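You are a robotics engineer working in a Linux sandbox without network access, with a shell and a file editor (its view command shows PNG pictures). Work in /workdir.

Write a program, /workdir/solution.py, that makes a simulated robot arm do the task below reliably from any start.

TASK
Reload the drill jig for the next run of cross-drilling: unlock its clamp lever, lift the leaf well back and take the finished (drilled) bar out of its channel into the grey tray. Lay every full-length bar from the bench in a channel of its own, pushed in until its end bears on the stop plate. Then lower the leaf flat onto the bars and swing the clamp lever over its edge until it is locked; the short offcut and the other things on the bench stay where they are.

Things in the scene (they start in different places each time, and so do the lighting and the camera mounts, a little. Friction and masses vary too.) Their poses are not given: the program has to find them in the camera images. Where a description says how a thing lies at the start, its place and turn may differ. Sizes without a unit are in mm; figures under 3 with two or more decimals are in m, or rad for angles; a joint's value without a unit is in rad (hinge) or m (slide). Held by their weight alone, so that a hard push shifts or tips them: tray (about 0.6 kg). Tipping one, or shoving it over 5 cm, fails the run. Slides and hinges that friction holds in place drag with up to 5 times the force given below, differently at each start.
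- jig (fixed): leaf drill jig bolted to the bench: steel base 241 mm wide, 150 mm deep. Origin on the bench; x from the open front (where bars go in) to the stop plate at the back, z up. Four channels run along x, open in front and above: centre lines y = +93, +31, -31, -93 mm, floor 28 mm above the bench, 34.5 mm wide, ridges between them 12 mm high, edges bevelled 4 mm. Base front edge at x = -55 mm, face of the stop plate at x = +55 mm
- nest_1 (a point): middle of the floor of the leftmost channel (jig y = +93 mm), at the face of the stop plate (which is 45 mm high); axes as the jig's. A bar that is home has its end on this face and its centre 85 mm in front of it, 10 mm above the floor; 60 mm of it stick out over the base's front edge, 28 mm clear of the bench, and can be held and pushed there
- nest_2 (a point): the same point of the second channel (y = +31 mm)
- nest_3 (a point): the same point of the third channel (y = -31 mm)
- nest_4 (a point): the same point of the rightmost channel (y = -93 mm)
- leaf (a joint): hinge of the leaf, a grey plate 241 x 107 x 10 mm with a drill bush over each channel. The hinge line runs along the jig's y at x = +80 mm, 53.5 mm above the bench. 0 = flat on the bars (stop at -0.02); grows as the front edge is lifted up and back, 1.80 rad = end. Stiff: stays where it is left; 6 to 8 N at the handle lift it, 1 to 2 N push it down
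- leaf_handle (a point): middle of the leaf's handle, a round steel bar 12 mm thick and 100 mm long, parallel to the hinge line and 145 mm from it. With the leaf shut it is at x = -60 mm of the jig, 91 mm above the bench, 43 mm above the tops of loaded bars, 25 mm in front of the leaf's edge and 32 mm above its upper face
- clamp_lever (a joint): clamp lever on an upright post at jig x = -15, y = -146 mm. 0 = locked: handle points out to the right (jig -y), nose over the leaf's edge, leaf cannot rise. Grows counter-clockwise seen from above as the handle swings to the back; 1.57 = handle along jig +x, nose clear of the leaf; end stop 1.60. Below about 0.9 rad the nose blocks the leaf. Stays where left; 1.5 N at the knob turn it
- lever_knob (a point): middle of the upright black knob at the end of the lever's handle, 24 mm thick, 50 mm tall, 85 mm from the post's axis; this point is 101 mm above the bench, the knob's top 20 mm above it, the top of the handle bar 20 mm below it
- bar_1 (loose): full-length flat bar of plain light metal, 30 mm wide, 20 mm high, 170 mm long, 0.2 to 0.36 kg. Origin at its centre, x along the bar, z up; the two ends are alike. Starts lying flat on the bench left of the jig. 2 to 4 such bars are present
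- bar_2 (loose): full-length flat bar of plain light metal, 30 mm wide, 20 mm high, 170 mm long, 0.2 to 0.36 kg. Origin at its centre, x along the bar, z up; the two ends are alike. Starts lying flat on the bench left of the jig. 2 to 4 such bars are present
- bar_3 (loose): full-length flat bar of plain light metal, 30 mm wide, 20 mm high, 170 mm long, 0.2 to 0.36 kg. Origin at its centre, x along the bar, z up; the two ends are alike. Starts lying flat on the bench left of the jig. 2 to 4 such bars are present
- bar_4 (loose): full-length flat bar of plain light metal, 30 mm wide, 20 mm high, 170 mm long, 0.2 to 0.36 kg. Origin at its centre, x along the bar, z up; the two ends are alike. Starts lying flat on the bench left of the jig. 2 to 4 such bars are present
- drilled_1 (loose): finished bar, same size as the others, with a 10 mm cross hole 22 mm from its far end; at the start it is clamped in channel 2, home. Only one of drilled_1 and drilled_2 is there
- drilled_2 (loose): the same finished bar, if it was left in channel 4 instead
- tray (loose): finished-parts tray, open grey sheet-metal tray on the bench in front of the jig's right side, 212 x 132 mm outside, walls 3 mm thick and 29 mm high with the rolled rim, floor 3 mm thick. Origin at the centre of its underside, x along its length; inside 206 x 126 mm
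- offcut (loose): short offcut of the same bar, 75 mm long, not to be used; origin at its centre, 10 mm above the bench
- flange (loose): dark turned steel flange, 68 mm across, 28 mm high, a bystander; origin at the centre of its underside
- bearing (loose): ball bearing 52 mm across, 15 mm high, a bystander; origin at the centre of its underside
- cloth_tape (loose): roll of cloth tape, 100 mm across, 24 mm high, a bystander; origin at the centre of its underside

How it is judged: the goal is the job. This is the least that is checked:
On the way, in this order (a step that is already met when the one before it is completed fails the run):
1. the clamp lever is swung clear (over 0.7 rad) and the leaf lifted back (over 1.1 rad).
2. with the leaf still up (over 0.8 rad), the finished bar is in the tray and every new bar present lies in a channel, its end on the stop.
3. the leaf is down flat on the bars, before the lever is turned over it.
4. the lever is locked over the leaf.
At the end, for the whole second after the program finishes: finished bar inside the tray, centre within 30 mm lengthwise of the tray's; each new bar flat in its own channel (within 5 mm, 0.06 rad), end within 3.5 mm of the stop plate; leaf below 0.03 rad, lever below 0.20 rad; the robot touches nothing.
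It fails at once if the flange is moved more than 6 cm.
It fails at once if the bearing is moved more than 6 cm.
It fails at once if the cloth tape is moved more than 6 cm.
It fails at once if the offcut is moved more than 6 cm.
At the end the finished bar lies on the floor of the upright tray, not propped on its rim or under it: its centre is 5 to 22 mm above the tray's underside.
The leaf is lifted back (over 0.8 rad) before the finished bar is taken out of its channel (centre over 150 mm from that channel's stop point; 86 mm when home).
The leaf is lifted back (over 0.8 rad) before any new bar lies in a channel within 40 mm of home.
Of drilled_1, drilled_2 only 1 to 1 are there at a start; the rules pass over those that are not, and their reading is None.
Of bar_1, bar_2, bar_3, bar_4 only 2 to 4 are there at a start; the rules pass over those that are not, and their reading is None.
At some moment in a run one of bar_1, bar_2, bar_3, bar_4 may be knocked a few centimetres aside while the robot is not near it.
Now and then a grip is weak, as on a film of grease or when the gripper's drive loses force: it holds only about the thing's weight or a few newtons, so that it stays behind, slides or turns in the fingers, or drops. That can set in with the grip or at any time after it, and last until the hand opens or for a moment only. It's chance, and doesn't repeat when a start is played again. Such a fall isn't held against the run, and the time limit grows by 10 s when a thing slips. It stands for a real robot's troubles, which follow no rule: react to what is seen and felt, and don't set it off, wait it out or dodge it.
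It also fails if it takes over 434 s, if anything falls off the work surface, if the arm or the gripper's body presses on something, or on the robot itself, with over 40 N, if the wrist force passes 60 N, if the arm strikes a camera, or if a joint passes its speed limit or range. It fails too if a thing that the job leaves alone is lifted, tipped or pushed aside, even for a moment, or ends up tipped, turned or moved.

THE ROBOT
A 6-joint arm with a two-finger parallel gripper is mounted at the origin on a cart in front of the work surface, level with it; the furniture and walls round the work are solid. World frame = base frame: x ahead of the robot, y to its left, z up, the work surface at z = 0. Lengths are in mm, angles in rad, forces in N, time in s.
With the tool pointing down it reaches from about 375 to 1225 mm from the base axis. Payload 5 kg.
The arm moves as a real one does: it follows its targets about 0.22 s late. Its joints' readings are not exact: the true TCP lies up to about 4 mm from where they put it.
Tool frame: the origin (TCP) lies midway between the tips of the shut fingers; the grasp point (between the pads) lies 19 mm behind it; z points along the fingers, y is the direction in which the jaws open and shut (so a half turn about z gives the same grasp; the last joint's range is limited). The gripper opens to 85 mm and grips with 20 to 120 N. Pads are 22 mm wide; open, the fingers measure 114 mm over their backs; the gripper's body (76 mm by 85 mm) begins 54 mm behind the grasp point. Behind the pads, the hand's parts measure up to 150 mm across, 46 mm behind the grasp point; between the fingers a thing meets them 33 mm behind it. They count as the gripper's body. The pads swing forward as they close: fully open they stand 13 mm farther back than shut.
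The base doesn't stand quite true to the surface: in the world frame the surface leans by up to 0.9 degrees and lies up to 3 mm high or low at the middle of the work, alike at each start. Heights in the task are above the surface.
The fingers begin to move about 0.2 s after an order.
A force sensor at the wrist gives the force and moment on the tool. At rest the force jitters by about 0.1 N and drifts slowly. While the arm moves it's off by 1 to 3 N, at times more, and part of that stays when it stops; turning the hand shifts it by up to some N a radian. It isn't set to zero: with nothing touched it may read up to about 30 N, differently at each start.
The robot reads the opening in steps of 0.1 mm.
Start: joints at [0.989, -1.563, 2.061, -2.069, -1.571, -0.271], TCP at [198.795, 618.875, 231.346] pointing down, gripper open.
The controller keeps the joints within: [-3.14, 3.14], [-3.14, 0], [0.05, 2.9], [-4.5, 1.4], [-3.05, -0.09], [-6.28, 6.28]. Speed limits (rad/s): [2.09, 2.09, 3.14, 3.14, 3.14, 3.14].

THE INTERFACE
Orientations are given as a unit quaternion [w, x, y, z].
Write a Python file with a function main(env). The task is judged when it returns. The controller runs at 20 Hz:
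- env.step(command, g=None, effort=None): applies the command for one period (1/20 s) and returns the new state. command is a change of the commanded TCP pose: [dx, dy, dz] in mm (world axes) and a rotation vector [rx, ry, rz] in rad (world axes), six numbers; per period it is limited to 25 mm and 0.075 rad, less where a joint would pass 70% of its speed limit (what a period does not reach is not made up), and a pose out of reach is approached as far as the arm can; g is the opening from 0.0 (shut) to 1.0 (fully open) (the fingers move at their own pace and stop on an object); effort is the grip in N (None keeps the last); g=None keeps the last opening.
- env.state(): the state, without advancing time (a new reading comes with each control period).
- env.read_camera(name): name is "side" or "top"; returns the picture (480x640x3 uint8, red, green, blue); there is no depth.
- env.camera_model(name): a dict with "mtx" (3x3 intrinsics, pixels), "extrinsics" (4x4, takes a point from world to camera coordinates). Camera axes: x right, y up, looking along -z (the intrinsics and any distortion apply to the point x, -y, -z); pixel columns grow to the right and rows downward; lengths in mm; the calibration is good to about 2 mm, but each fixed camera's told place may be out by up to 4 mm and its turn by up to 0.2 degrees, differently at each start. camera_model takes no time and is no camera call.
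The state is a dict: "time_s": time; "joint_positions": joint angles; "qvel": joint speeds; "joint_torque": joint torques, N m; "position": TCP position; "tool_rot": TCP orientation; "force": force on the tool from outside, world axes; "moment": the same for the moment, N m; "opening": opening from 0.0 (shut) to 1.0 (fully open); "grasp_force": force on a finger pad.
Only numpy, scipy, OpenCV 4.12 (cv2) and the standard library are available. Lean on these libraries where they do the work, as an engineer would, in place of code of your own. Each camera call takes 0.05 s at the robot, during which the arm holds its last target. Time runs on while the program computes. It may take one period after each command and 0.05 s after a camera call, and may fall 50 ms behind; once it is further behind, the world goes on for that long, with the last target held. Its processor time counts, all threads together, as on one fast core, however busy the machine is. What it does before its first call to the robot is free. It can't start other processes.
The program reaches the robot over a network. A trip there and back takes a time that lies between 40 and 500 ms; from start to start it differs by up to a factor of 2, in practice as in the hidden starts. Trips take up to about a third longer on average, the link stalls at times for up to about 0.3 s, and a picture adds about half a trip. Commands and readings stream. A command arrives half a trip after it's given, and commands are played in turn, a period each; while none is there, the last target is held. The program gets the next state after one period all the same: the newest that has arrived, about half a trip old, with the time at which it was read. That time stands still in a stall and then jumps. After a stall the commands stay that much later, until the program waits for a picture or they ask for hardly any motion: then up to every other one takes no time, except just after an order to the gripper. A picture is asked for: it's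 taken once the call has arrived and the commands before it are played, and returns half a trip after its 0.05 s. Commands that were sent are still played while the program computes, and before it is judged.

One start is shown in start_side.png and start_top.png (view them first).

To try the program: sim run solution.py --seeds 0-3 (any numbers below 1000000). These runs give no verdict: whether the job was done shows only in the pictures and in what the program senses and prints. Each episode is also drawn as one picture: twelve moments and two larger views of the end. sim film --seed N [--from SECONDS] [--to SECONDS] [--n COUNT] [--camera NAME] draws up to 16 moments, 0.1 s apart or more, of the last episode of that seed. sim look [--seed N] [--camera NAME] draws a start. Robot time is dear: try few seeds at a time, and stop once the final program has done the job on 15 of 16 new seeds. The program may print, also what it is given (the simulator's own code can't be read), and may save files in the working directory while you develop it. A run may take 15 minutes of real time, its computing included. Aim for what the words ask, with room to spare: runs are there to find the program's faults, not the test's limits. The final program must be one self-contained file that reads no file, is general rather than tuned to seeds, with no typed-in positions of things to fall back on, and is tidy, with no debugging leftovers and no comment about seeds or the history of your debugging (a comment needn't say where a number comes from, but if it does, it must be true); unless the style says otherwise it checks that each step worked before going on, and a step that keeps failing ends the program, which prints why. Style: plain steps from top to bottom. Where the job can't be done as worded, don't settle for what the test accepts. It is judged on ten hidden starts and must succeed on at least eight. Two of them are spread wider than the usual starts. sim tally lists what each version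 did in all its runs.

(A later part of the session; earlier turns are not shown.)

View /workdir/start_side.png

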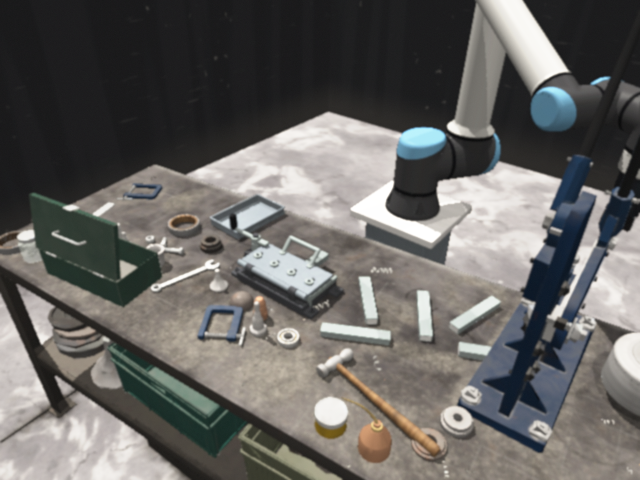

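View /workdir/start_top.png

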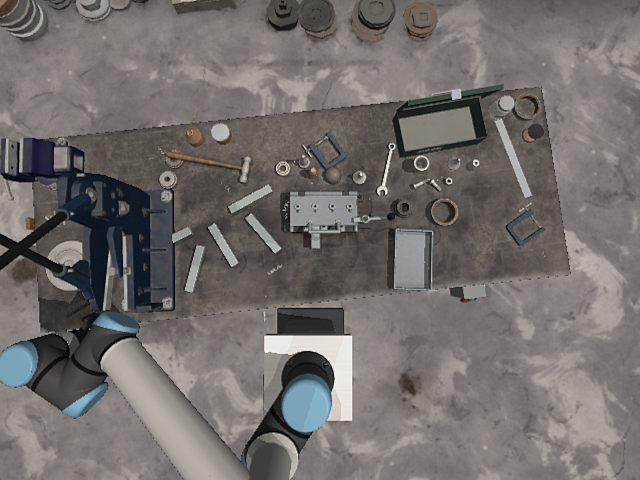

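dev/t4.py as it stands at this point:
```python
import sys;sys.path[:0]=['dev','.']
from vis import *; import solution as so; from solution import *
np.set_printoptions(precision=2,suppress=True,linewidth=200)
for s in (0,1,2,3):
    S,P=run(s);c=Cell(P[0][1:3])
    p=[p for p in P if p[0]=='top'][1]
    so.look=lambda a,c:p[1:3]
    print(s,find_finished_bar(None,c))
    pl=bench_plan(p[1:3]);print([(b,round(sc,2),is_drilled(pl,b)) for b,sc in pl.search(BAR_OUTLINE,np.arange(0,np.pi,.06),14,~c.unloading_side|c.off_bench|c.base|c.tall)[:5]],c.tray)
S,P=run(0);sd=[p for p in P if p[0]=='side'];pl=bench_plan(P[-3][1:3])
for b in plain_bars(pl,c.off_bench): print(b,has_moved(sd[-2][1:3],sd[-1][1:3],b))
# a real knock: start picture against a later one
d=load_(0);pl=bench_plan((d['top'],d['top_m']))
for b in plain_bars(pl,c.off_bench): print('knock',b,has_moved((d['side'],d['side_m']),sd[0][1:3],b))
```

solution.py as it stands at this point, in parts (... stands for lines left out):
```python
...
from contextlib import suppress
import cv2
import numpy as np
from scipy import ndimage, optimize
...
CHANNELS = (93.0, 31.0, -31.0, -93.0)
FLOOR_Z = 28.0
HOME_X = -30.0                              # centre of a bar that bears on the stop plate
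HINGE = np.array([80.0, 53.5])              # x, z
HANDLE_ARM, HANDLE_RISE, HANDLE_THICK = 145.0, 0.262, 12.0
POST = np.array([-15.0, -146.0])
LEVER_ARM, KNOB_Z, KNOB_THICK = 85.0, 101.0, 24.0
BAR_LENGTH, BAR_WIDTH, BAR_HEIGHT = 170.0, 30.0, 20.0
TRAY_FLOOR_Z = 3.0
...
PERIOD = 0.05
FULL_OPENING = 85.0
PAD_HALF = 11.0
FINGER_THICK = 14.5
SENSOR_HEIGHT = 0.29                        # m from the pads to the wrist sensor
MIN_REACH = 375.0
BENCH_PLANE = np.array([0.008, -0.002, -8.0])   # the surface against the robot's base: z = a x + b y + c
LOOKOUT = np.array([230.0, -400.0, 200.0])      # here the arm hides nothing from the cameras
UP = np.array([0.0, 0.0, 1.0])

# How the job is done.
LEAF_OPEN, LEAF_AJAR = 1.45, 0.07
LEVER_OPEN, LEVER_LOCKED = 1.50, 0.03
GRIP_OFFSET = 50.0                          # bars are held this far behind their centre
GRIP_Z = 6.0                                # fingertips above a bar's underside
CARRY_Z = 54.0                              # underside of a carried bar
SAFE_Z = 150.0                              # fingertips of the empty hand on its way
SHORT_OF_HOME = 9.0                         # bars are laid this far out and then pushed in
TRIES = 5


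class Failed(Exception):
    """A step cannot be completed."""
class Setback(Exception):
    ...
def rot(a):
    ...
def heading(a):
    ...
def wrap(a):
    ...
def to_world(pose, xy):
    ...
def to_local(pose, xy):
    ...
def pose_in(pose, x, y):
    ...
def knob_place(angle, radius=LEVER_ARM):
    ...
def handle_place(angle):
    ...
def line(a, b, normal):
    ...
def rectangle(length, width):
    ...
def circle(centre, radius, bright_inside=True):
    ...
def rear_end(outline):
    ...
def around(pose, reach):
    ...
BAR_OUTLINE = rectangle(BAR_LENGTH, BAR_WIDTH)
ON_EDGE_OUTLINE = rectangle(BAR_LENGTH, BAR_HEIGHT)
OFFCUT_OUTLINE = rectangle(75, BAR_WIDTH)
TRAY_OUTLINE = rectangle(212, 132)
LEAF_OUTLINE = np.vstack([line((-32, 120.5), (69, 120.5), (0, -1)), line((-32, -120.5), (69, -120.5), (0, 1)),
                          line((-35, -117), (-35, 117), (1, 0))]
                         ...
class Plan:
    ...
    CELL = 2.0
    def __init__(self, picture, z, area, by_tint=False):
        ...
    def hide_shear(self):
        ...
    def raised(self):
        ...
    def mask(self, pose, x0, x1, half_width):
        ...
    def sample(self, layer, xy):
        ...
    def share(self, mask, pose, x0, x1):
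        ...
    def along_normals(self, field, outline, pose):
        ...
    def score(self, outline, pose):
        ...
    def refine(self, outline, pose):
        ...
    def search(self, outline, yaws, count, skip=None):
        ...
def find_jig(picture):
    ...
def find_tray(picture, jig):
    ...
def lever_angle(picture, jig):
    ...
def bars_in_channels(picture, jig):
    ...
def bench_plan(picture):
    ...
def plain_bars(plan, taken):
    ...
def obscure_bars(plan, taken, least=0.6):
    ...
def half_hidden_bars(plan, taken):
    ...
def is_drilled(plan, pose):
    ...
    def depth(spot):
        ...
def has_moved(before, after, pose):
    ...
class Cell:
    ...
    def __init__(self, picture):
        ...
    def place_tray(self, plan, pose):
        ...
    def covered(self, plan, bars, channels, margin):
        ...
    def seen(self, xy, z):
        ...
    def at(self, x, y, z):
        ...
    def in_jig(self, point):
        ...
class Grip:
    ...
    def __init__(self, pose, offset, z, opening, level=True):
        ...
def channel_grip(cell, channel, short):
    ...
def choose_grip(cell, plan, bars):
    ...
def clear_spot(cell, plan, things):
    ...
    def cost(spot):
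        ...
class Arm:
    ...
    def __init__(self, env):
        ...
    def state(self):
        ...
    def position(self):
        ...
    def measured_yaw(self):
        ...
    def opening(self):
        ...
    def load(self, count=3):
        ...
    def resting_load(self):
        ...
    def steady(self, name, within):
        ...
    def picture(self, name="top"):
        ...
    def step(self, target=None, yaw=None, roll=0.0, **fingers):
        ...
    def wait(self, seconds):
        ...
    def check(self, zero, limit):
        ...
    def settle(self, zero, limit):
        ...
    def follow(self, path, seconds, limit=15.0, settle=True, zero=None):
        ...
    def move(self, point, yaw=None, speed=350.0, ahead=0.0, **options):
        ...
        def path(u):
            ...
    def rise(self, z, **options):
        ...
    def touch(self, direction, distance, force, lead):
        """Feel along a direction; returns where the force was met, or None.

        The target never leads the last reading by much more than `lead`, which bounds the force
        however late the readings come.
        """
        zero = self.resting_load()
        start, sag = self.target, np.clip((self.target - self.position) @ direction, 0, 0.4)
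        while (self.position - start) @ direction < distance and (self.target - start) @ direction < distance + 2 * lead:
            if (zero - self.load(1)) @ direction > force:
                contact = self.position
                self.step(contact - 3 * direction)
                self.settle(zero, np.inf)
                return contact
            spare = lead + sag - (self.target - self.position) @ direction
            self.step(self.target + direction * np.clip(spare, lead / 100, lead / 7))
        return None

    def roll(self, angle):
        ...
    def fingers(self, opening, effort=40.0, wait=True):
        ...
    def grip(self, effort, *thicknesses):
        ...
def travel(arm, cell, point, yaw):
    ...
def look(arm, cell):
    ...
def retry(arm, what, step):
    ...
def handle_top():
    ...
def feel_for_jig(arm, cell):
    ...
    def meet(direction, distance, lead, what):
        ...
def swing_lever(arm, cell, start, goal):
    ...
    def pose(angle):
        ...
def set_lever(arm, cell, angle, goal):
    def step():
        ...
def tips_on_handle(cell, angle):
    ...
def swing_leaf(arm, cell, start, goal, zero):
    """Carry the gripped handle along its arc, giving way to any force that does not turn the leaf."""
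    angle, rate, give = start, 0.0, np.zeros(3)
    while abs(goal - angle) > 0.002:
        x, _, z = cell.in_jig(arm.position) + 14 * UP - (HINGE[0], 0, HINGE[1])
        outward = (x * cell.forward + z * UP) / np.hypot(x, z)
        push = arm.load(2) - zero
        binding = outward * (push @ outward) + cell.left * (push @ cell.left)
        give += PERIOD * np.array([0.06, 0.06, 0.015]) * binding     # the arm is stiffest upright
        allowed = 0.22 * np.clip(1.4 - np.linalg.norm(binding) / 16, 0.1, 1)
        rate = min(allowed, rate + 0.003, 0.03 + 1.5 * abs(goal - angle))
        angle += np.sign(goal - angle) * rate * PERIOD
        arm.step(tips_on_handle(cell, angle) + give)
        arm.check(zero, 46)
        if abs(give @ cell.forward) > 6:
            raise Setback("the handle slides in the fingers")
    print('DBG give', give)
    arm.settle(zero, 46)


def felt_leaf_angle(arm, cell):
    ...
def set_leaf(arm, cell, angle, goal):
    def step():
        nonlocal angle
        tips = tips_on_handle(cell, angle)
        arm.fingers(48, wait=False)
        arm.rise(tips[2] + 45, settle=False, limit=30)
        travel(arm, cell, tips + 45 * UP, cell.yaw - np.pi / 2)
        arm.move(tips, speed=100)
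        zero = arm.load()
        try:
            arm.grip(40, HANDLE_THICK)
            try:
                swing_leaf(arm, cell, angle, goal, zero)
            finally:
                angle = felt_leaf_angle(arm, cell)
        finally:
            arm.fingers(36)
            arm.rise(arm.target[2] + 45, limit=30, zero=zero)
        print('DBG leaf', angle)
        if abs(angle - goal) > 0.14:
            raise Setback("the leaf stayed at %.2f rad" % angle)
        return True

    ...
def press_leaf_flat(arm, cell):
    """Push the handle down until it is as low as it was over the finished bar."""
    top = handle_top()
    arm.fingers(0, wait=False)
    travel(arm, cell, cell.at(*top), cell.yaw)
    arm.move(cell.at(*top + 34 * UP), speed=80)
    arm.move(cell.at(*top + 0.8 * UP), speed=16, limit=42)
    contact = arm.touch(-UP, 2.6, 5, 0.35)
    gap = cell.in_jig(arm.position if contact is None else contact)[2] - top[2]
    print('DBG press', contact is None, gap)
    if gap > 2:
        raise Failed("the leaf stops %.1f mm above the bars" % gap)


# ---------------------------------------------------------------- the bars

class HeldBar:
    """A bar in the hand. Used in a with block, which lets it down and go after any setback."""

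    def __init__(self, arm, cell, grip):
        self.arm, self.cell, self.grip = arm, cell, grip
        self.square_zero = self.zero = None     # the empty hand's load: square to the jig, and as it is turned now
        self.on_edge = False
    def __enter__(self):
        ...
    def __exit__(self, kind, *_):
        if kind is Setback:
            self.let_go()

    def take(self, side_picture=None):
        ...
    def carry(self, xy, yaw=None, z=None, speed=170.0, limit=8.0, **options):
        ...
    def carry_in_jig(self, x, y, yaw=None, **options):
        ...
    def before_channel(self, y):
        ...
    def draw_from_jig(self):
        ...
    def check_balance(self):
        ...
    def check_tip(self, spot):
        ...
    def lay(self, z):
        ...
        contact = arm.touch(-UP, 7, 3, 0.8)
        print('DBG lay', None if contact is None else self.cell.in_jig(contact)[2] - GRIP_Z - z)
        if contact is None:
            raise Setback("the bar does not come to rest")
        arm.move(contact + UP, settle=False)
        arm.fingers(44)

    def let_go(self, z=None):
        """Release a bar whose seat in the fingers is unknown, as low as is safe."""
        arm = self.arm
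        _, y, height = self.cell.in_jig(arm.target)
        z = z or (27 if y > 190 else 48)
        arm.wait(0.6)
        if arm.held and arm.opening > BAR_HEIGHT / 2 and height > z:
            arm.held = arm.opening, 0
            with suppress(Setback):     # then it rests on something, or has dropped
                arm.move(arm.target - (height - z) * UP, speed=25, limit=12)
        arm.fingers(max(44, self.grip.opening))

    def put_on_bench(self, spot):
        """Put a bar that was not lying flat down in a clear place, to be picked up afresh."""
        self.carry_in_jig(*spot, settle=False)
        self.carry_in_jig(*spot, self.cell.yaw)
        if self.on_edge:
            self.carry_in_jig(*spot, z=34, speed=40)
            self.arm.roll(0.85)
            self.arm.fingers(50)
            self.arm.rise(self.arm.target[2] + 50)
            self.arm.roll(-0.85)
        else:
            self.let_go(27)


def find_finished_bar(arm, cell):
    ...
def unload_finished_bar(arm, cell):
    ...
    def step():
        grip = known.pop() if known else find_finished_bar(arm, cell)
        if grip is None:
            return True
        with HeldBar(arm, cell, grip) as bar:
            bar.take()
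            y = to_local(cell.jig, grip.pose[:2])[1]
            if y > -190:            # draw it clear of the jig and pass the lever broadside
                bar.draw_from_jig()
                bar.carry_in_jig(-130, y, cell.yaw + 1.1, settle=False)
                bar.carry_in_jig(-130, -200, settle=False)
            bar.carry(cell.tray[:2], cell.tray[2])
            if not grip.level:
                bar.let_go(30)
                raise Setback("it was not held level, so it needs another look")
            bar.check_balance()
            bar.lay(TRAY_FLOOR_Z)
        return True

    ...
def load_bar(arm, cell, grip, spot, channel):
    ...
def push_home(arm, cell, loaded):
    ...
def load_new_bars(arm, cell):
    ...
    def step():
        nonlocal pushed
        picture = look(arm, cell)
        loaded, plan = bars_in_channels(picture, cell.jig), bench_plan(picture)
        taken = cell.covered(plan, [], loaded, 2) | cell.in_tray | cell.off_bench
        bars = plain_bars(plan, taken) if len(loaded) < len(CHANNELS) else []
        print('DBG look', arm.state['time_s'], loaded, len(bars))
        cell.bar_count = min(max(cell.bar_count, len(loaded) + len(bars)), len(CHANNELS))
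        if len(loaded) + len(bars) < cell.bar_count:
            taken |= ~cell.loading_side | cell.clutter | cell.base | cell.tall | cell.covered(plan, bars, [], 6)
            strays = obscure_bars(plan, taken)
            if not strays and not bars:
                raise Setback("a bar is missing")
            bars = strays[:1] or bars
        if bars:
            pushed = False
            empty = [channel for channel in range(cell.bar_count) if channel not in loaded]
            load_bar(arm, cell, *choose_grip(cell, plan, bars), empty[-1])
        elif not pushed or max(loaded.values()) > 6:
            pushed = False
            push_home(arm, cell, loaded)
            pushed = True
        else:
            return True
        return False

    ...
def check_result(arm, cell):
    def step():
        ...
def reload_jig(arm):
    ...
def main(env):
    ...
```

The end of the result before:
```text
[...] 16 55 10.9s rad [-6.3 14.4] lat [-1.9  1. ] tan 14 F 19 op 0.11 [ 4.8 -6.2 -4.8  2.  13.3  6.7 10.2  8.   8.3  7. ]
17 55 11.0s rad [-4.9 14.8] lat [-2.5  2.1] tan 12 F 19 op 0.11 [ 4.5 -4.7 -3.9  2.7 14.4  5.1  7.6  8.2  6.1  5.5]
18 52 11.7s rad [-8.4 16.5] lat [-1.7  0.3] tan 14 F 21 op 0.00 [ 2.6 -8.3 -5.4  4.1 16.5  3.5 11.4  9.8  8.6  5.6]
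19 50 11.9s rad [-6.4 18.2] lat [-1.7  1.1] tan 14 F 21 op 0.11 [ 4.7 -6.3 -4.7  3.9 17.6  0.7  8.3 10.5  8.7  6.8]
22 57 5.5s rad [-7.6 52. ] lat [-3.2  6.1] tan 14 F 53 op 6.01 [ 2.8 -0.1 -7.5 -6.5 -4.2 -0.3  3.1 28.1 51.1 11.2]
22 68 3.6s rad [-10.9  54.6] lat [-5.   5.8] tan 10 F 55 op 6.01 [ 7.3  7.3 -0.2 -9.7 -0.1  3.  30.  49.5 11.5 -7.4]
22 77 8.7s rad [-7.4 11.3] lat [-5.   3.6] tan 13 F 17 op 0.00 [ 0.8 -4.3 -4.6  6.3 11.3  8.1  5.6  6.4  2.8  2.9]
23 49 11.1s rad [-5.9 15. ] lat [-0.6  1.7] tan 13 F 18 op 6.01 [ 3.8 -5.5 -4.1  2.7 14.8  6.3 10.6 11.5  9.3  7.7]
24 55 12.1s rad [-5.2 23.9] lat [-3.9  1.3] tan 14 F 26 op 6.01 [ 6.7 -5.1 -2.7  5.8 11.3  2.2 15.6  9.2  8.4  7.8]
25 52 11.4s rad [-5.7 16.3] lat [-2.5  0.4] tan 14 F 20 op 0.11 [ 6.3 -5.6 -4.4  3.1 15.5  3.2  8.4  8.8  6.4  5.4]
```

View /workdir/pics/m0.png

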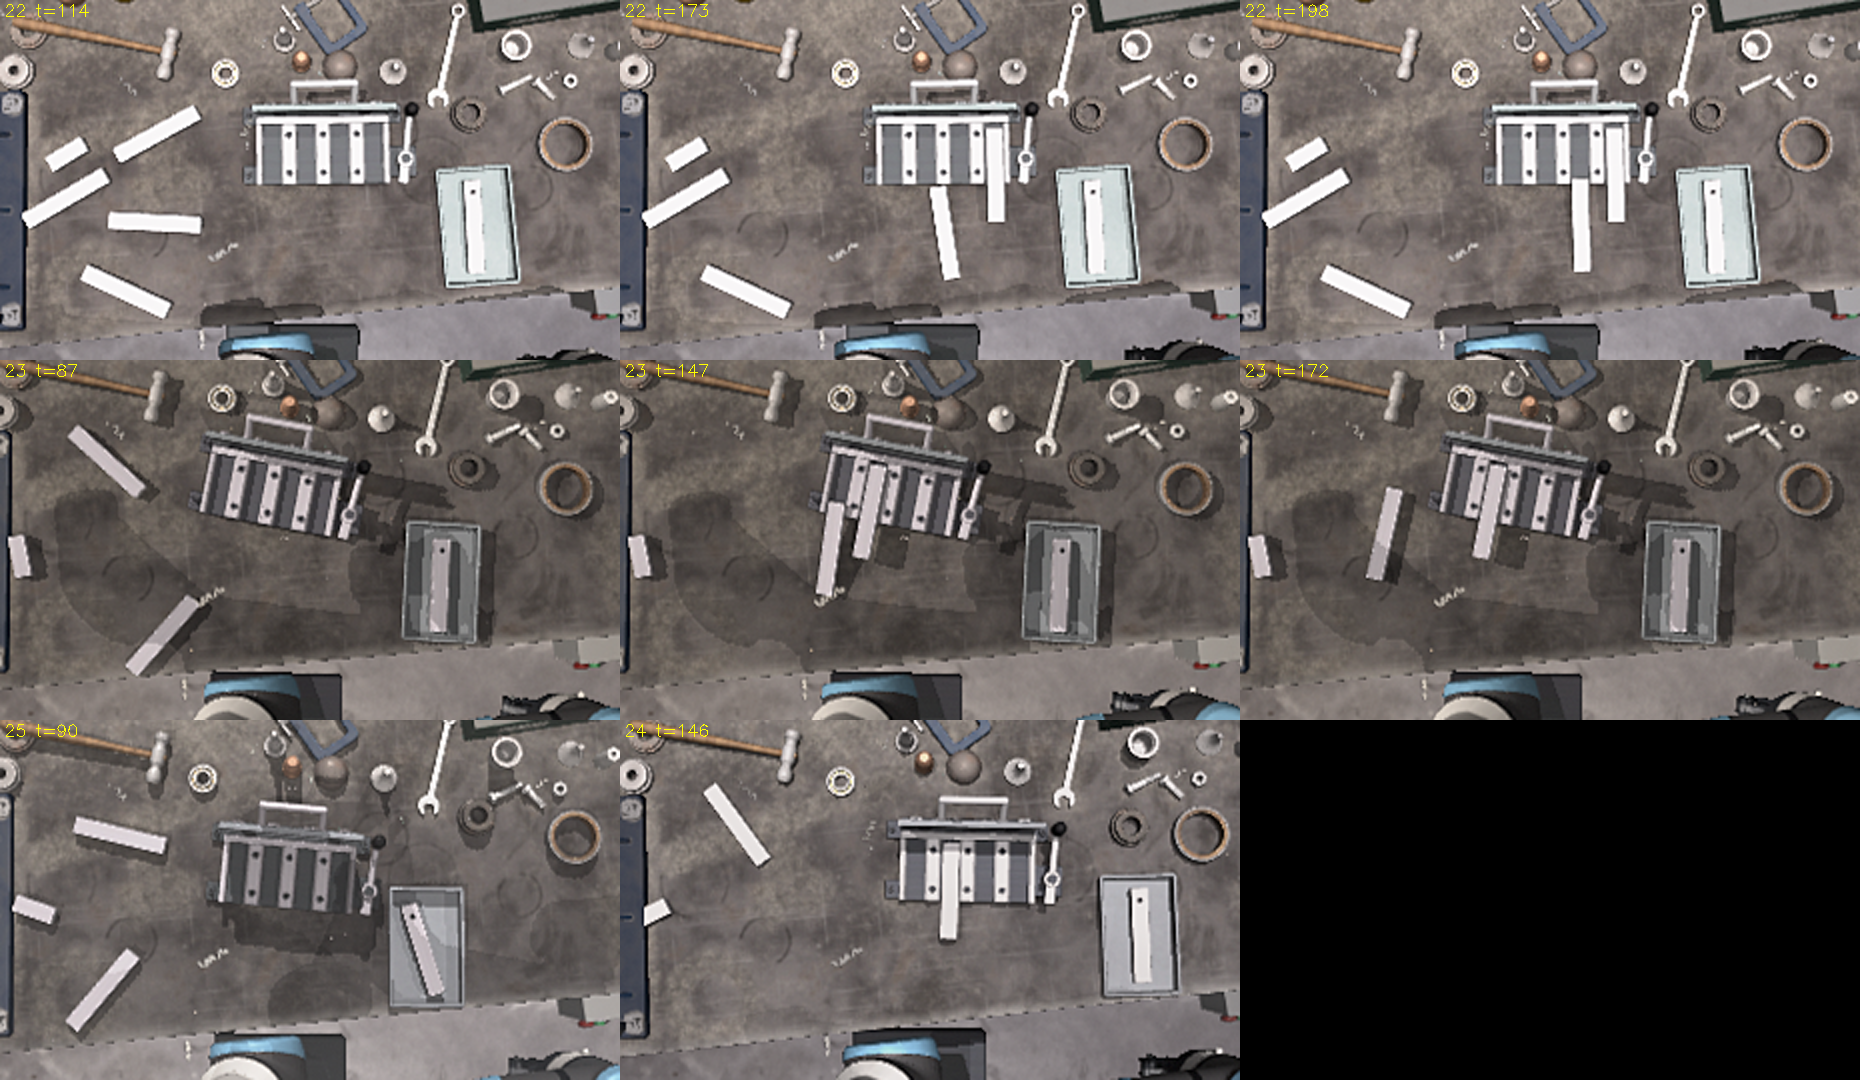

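```bash
cd /workdir && cp solution.py dev/with_dbg.py && python3 - <<'E'
import re
s=open('solution.py').read()
def rep(a,b):
    global s
    assert s.count(a)==1,a
    s=s.replace(a,b)
s=''.join(l for l in s.splitlines(True) if "print('DBG" not in l)
rep('''    def let_go(self, z=None):
        """Release a bar whose seat in the fingers is unknown, as low as is safe."""
        arm = self.arm
        _, y, height = self.cell.in_jig(arm.target)
        z = z or (27 if y > 190 else 48)
        arm.wait(0.6)
        if arm.held and arm.opening > BAR_HEIGHT / 2 and height > z:
            arm.held = arm.opening, 0
            with suppress(Setback):     # then it rests on something, or has dropped
                arm.move(arm.target - (height - z) * UP, speed=25, limit=12)
''','''    def let_go(self, lower):
        """Release a bar whose seat in the fingers is unknown; where there is room, lower it first."""
        arm = self.arm
        spare = self.cell.in_jig(arm.target)[2] - RELEASE_Z
        arm.wait(0.6)
        if lower and arm.held and arm.opening > BAR_HEIGHT / 2 and spare > 0:
            arm.held = arm.opening, 0
            with suppress(Setback):     # then it rests on something, or has dropped
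                arm.move(arm.target - spare * UP, speed=25, limit=12)
''')
rep("            self.let_go()\n","            self.let_go(lower=self.cell.in_jig(self.arm.target)[1] > 190)\n")
rep("self.let_go(27)","self.let_go(lower=True)")
rep("bar.let_go(30)","bar.let_go(lower=True)")
rep("SAFE_Z = 150.0 ","RELEASE_Z = 30.0                            # fingertips when letting go of a bar that has slipped\nSAFE_Z = 150.0 ")
rep("which lets it down and go after any setback","which lets go of it after any setback")
rep("""        arm.check(zero, 46)
        if abs(give""","""        arm.check(zero + push - binding, 28)
        arm.check(zero, 46)
        if abs(give""")
rep("allowed = 0.22 *","allowed = 0.19 *")
rep("""        elif not pushed or max(loaded.values()) > 6:
            pushed = False
            push_home(arm, cell, loaded)
            pushed = True
""","""        elif not pushed:
            push_home(arm, cell, loaded)
            pushed = True
        elif max(loaded.values()) > 6:
            pushed = False
            raise Setback("a bar has left the stop plate")
""")
rep("""        while (self.position - start) @ direction < distance and (self.target - start) @ direction < distance + 2 * lead:
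""","""        while max((self.position - start) @ direction, (self.target - start) @ direction - 2 * lead) < distance:
""")
open('solution.py','w').write(s)
E
awk 'length>120{print FILENAME": "FNR}' solution.py; grep -n "DBG\|seed" solution.py; python3 -m pyflakes solution.py 2>&1 | head; python3 -c "import solution"; sim run solution.py --seeds 200-203
```

```text
seed 200: ran (323.27 s, 6.38 s of it while the program computed)
  peaks (forces smoothed over 0.04 s; joint_speed as a share of its limit): {'wrist_N': 22.32, 'joint_speed': 0.51}
  printed:
    203 s, loading the new bars: the grip gave way
    Done: 4 bars are clamped in the jig.
seed 201: ran (298.74 s, 10.41 s of it while the program computed)
  peaks (forces smoothed over 0.04 s; joint_speed as a share of its limit): {'wrist_N': 21.88, 'joint_speed': 0.53}
  printed:
    147 s, loading the new bars: the grip gave way
    Done: 3 bars are clamped in the jig.
seed 202: ran (217.42 s, 4.83 s of it while the program computed)
  peaks (forces smoothed over 0.04 s; joint_speed as a share of its limit): {'wrist_N': 22.5, 'joint_speed': 0.53}
  printed:
    Done: 2 bars are clamped in the jig.
seed 203: ran (227.67 s, 5.57 s of it while the program computed)
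  peaks (forces smoothed over 0.04 s; joint_speed as a share of its limit): {'wrist_N': 24.77, 'joint_speed': 0.51}
  printed:
    Done: 2 bars are clamped in the jig.
seed 200 drawn, picture: /workdir/pics/film_52_200.png
seed 201 drawn, picture: /workdir/pics/film_52_201.png
seed 202 drawn, picture: /workdir/pics/film_52_202.png
seed 203 drawn, picture: /workdir/pics/film_52_203.png
4 run
```

View /workdir/pics/film_52_200.png

View /workdir/pics/film_52_201.png

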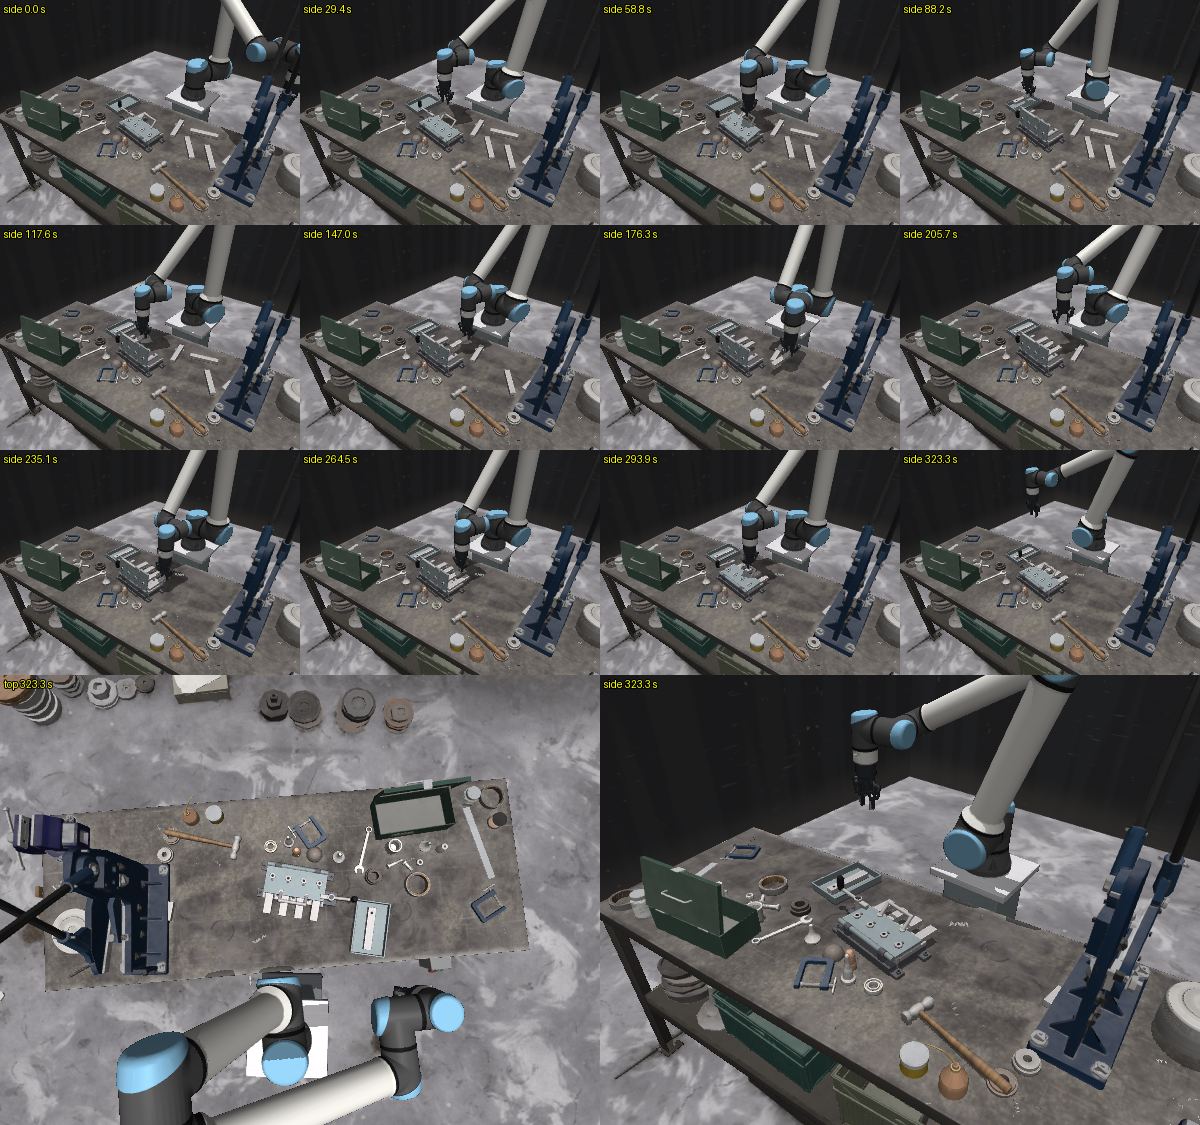

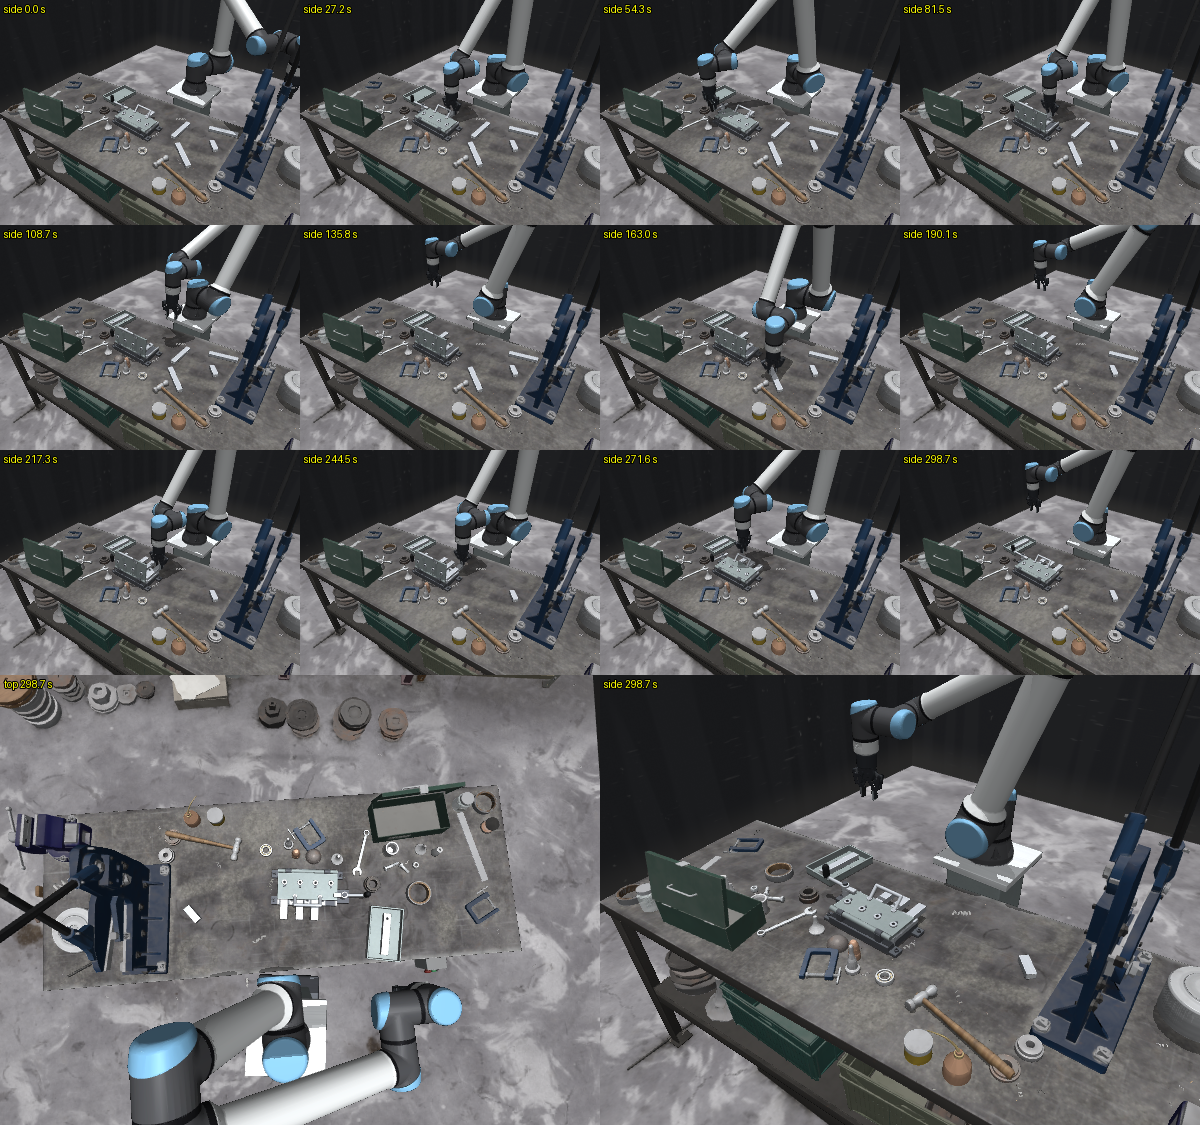

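```bash
cd /workdir && cat > dev/ends.py <<'E'
import sys,glob,cv2,numpy as np,os
ims=[]
for s in sys.argv[1:]:
    f=max(glob.glob(f'pics/film_*_{s}.png'),key=os.path.getmtime);im=cv2.imread(f)
    a=cv2.resize(im[70:205,90:290],(533,360),interpolation=cv2.INTER_CUBIC)
    b=cv2.resize(im[820:1000,140:460],(640,360),interpolation=cv2.INTER_CUBIC)
    c=cv2.resize(im[830:1050,760:1110],(573,360),interpolation=cv2.INTER_CUBIC)
    r=np.hstack([a,b,c]);cv2.putText(r,s,(4,20),0,.7,(0,255,255),2);ims.append(r)
cv2.imwrite('pics/m1.png',np.vstack(ims))
E
sim run solution.py --seeds 204-207; python3 dev/ends.py 202 203 204 205 206 207
```

View /workdir/pics/m1.png

```text
seed 204: ran (287.21 s, 5.27 s of it while the program computed)
  peaks (forces smoothed over 0.04 s; joint_speed as a share of its limit): {'wrist_N': 18.92, 'joint_speed': 0.54}
  printed:
    Done: 4 bars are clamped in the jig.
seed 205: ran (225.11 s, 6.19 s of it while the program computed)
  peaks (forces smoothed over 0.04 s; joint_speed as a share of its limit): {'wrist_N': 20.1, 'joint_speed': 0.5}
  printed:
    Done: 2 bars are clamped in the jig.
seed 206: ran (277.25 s, 5.84 s of it while the program computed)
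  peaks (forces smoothed over 0.04 s; joint_speed as a share of its limit): {'wrist_N': 26.05, 'joint_speed': 0.58}
  printed:
    Done: 3 bars are clamped in the jig.
seed 207: ran (255.16 s, 8.97 s of it while the program computed)
  peaks (forces smoothed over 0.04 s; joint_speed as a share of its limit): {'wrist_N': 18.93, 'joint_speed': 0.53}
  printed:
    109 s, loading the new bars: the grip gave way
    124 s, loading the new bars: the grip gave way
    Done: 2 bars are clamped in the jig.
seed 204 drawn, picture: /workdir/pics/film_56_204.png
seed 205 drawn, picture: /workdir/pics/film_56_205.png
seed 206 drawn, picture: /workdir/pics/film_56_206.png
seed 207 drawn, picture: /workdir/pics/film_56_207.png
4 run
```

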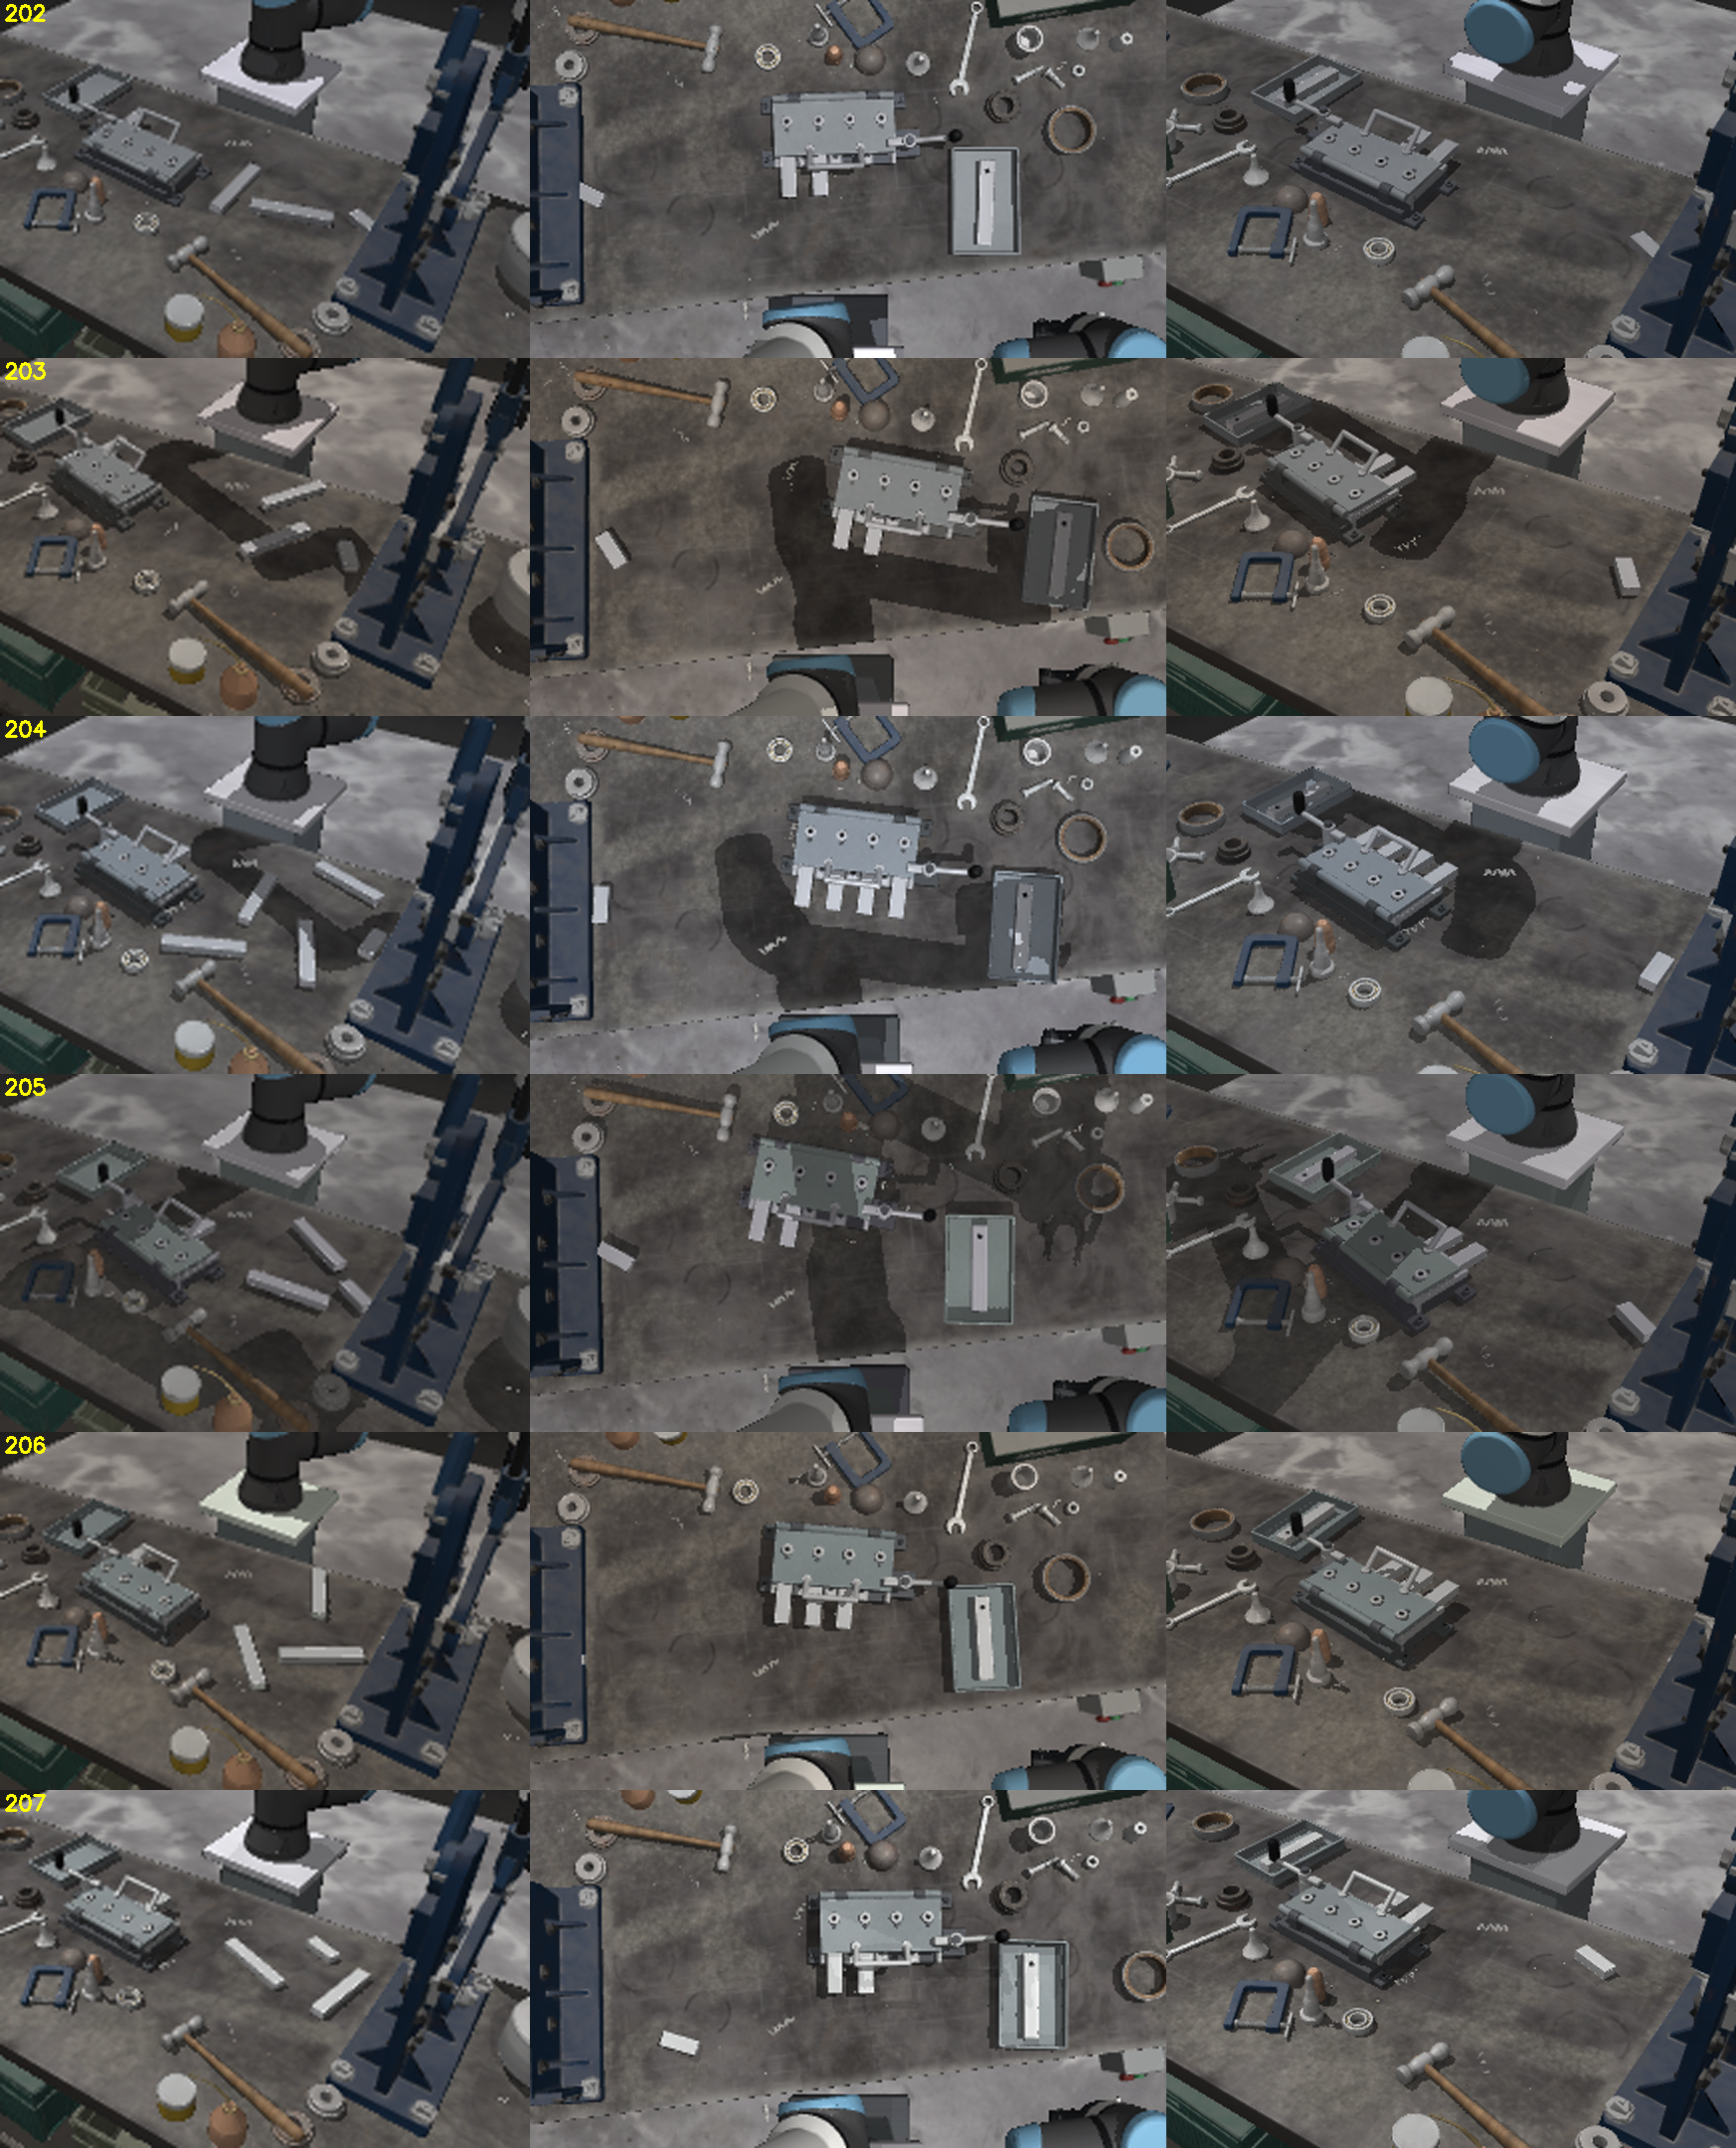

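```bash
cd /workdir && sim film --seed 207 --from 102 --to 125 --n 16 --camera side; sim run solution.py --seeds 208-211; python3 dev/ends.py 208 209 210 211; ls -t pics/part*207*
```

View /workdir/pics/m1.png

```text
picture: /workdir/pics/part_2_207.png
seed 208: ran (219.19 s, 4.92 s of it while the program computed)
  peaks (forces smoothed over 0.04 s; joint_speed as a share of its limit): {'wrist_N': 23.35, 'joint_speed': 0.53}
  printed:
    Done: 2 bars are clamped in the jig.
seed 209: stopped at 127.50 s: the force at the wrist passed 60 N (127.5 s, 3.75 s of it while the program computed)
  peaks (forces smoothed over 0.04 s; joint_speed as a share of its limit): {'wrist_N': 60.96, 'joint_speed': 0.42}
seed 210: ran (240.56 s, 4.83 s of it while the program computed)
  peaks (forces smoothed over 0.04 s; joint_speed as a share of its limit): {'wrist_N': 25.53, 'joint_speed': 0.53}
  printed:
    Done: 2 bars are clamped in the jig.
seed 211: ran (259.34 s, 8.08 s of it while the program computed)
  peaks (forces smoothed over 0.04 s; joint_speed as a share of its limit): {'wrist_N': 21.48, 'joint_speed': 0.52}
  printed:
    Done: 3 bars are clamped in the jig.
seed 208 drawn, picture: /workdir/pics/film_60_208.png
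seed 209 drawn, picture: /workdir/pics/film_60_209.png
seed 210 drawn, picture: /workdir/pics/film_60_210.png
seed 211 drawn, picture: /workdir/pics/film_60_211.png
4 run
pics/part_2_207.png
```

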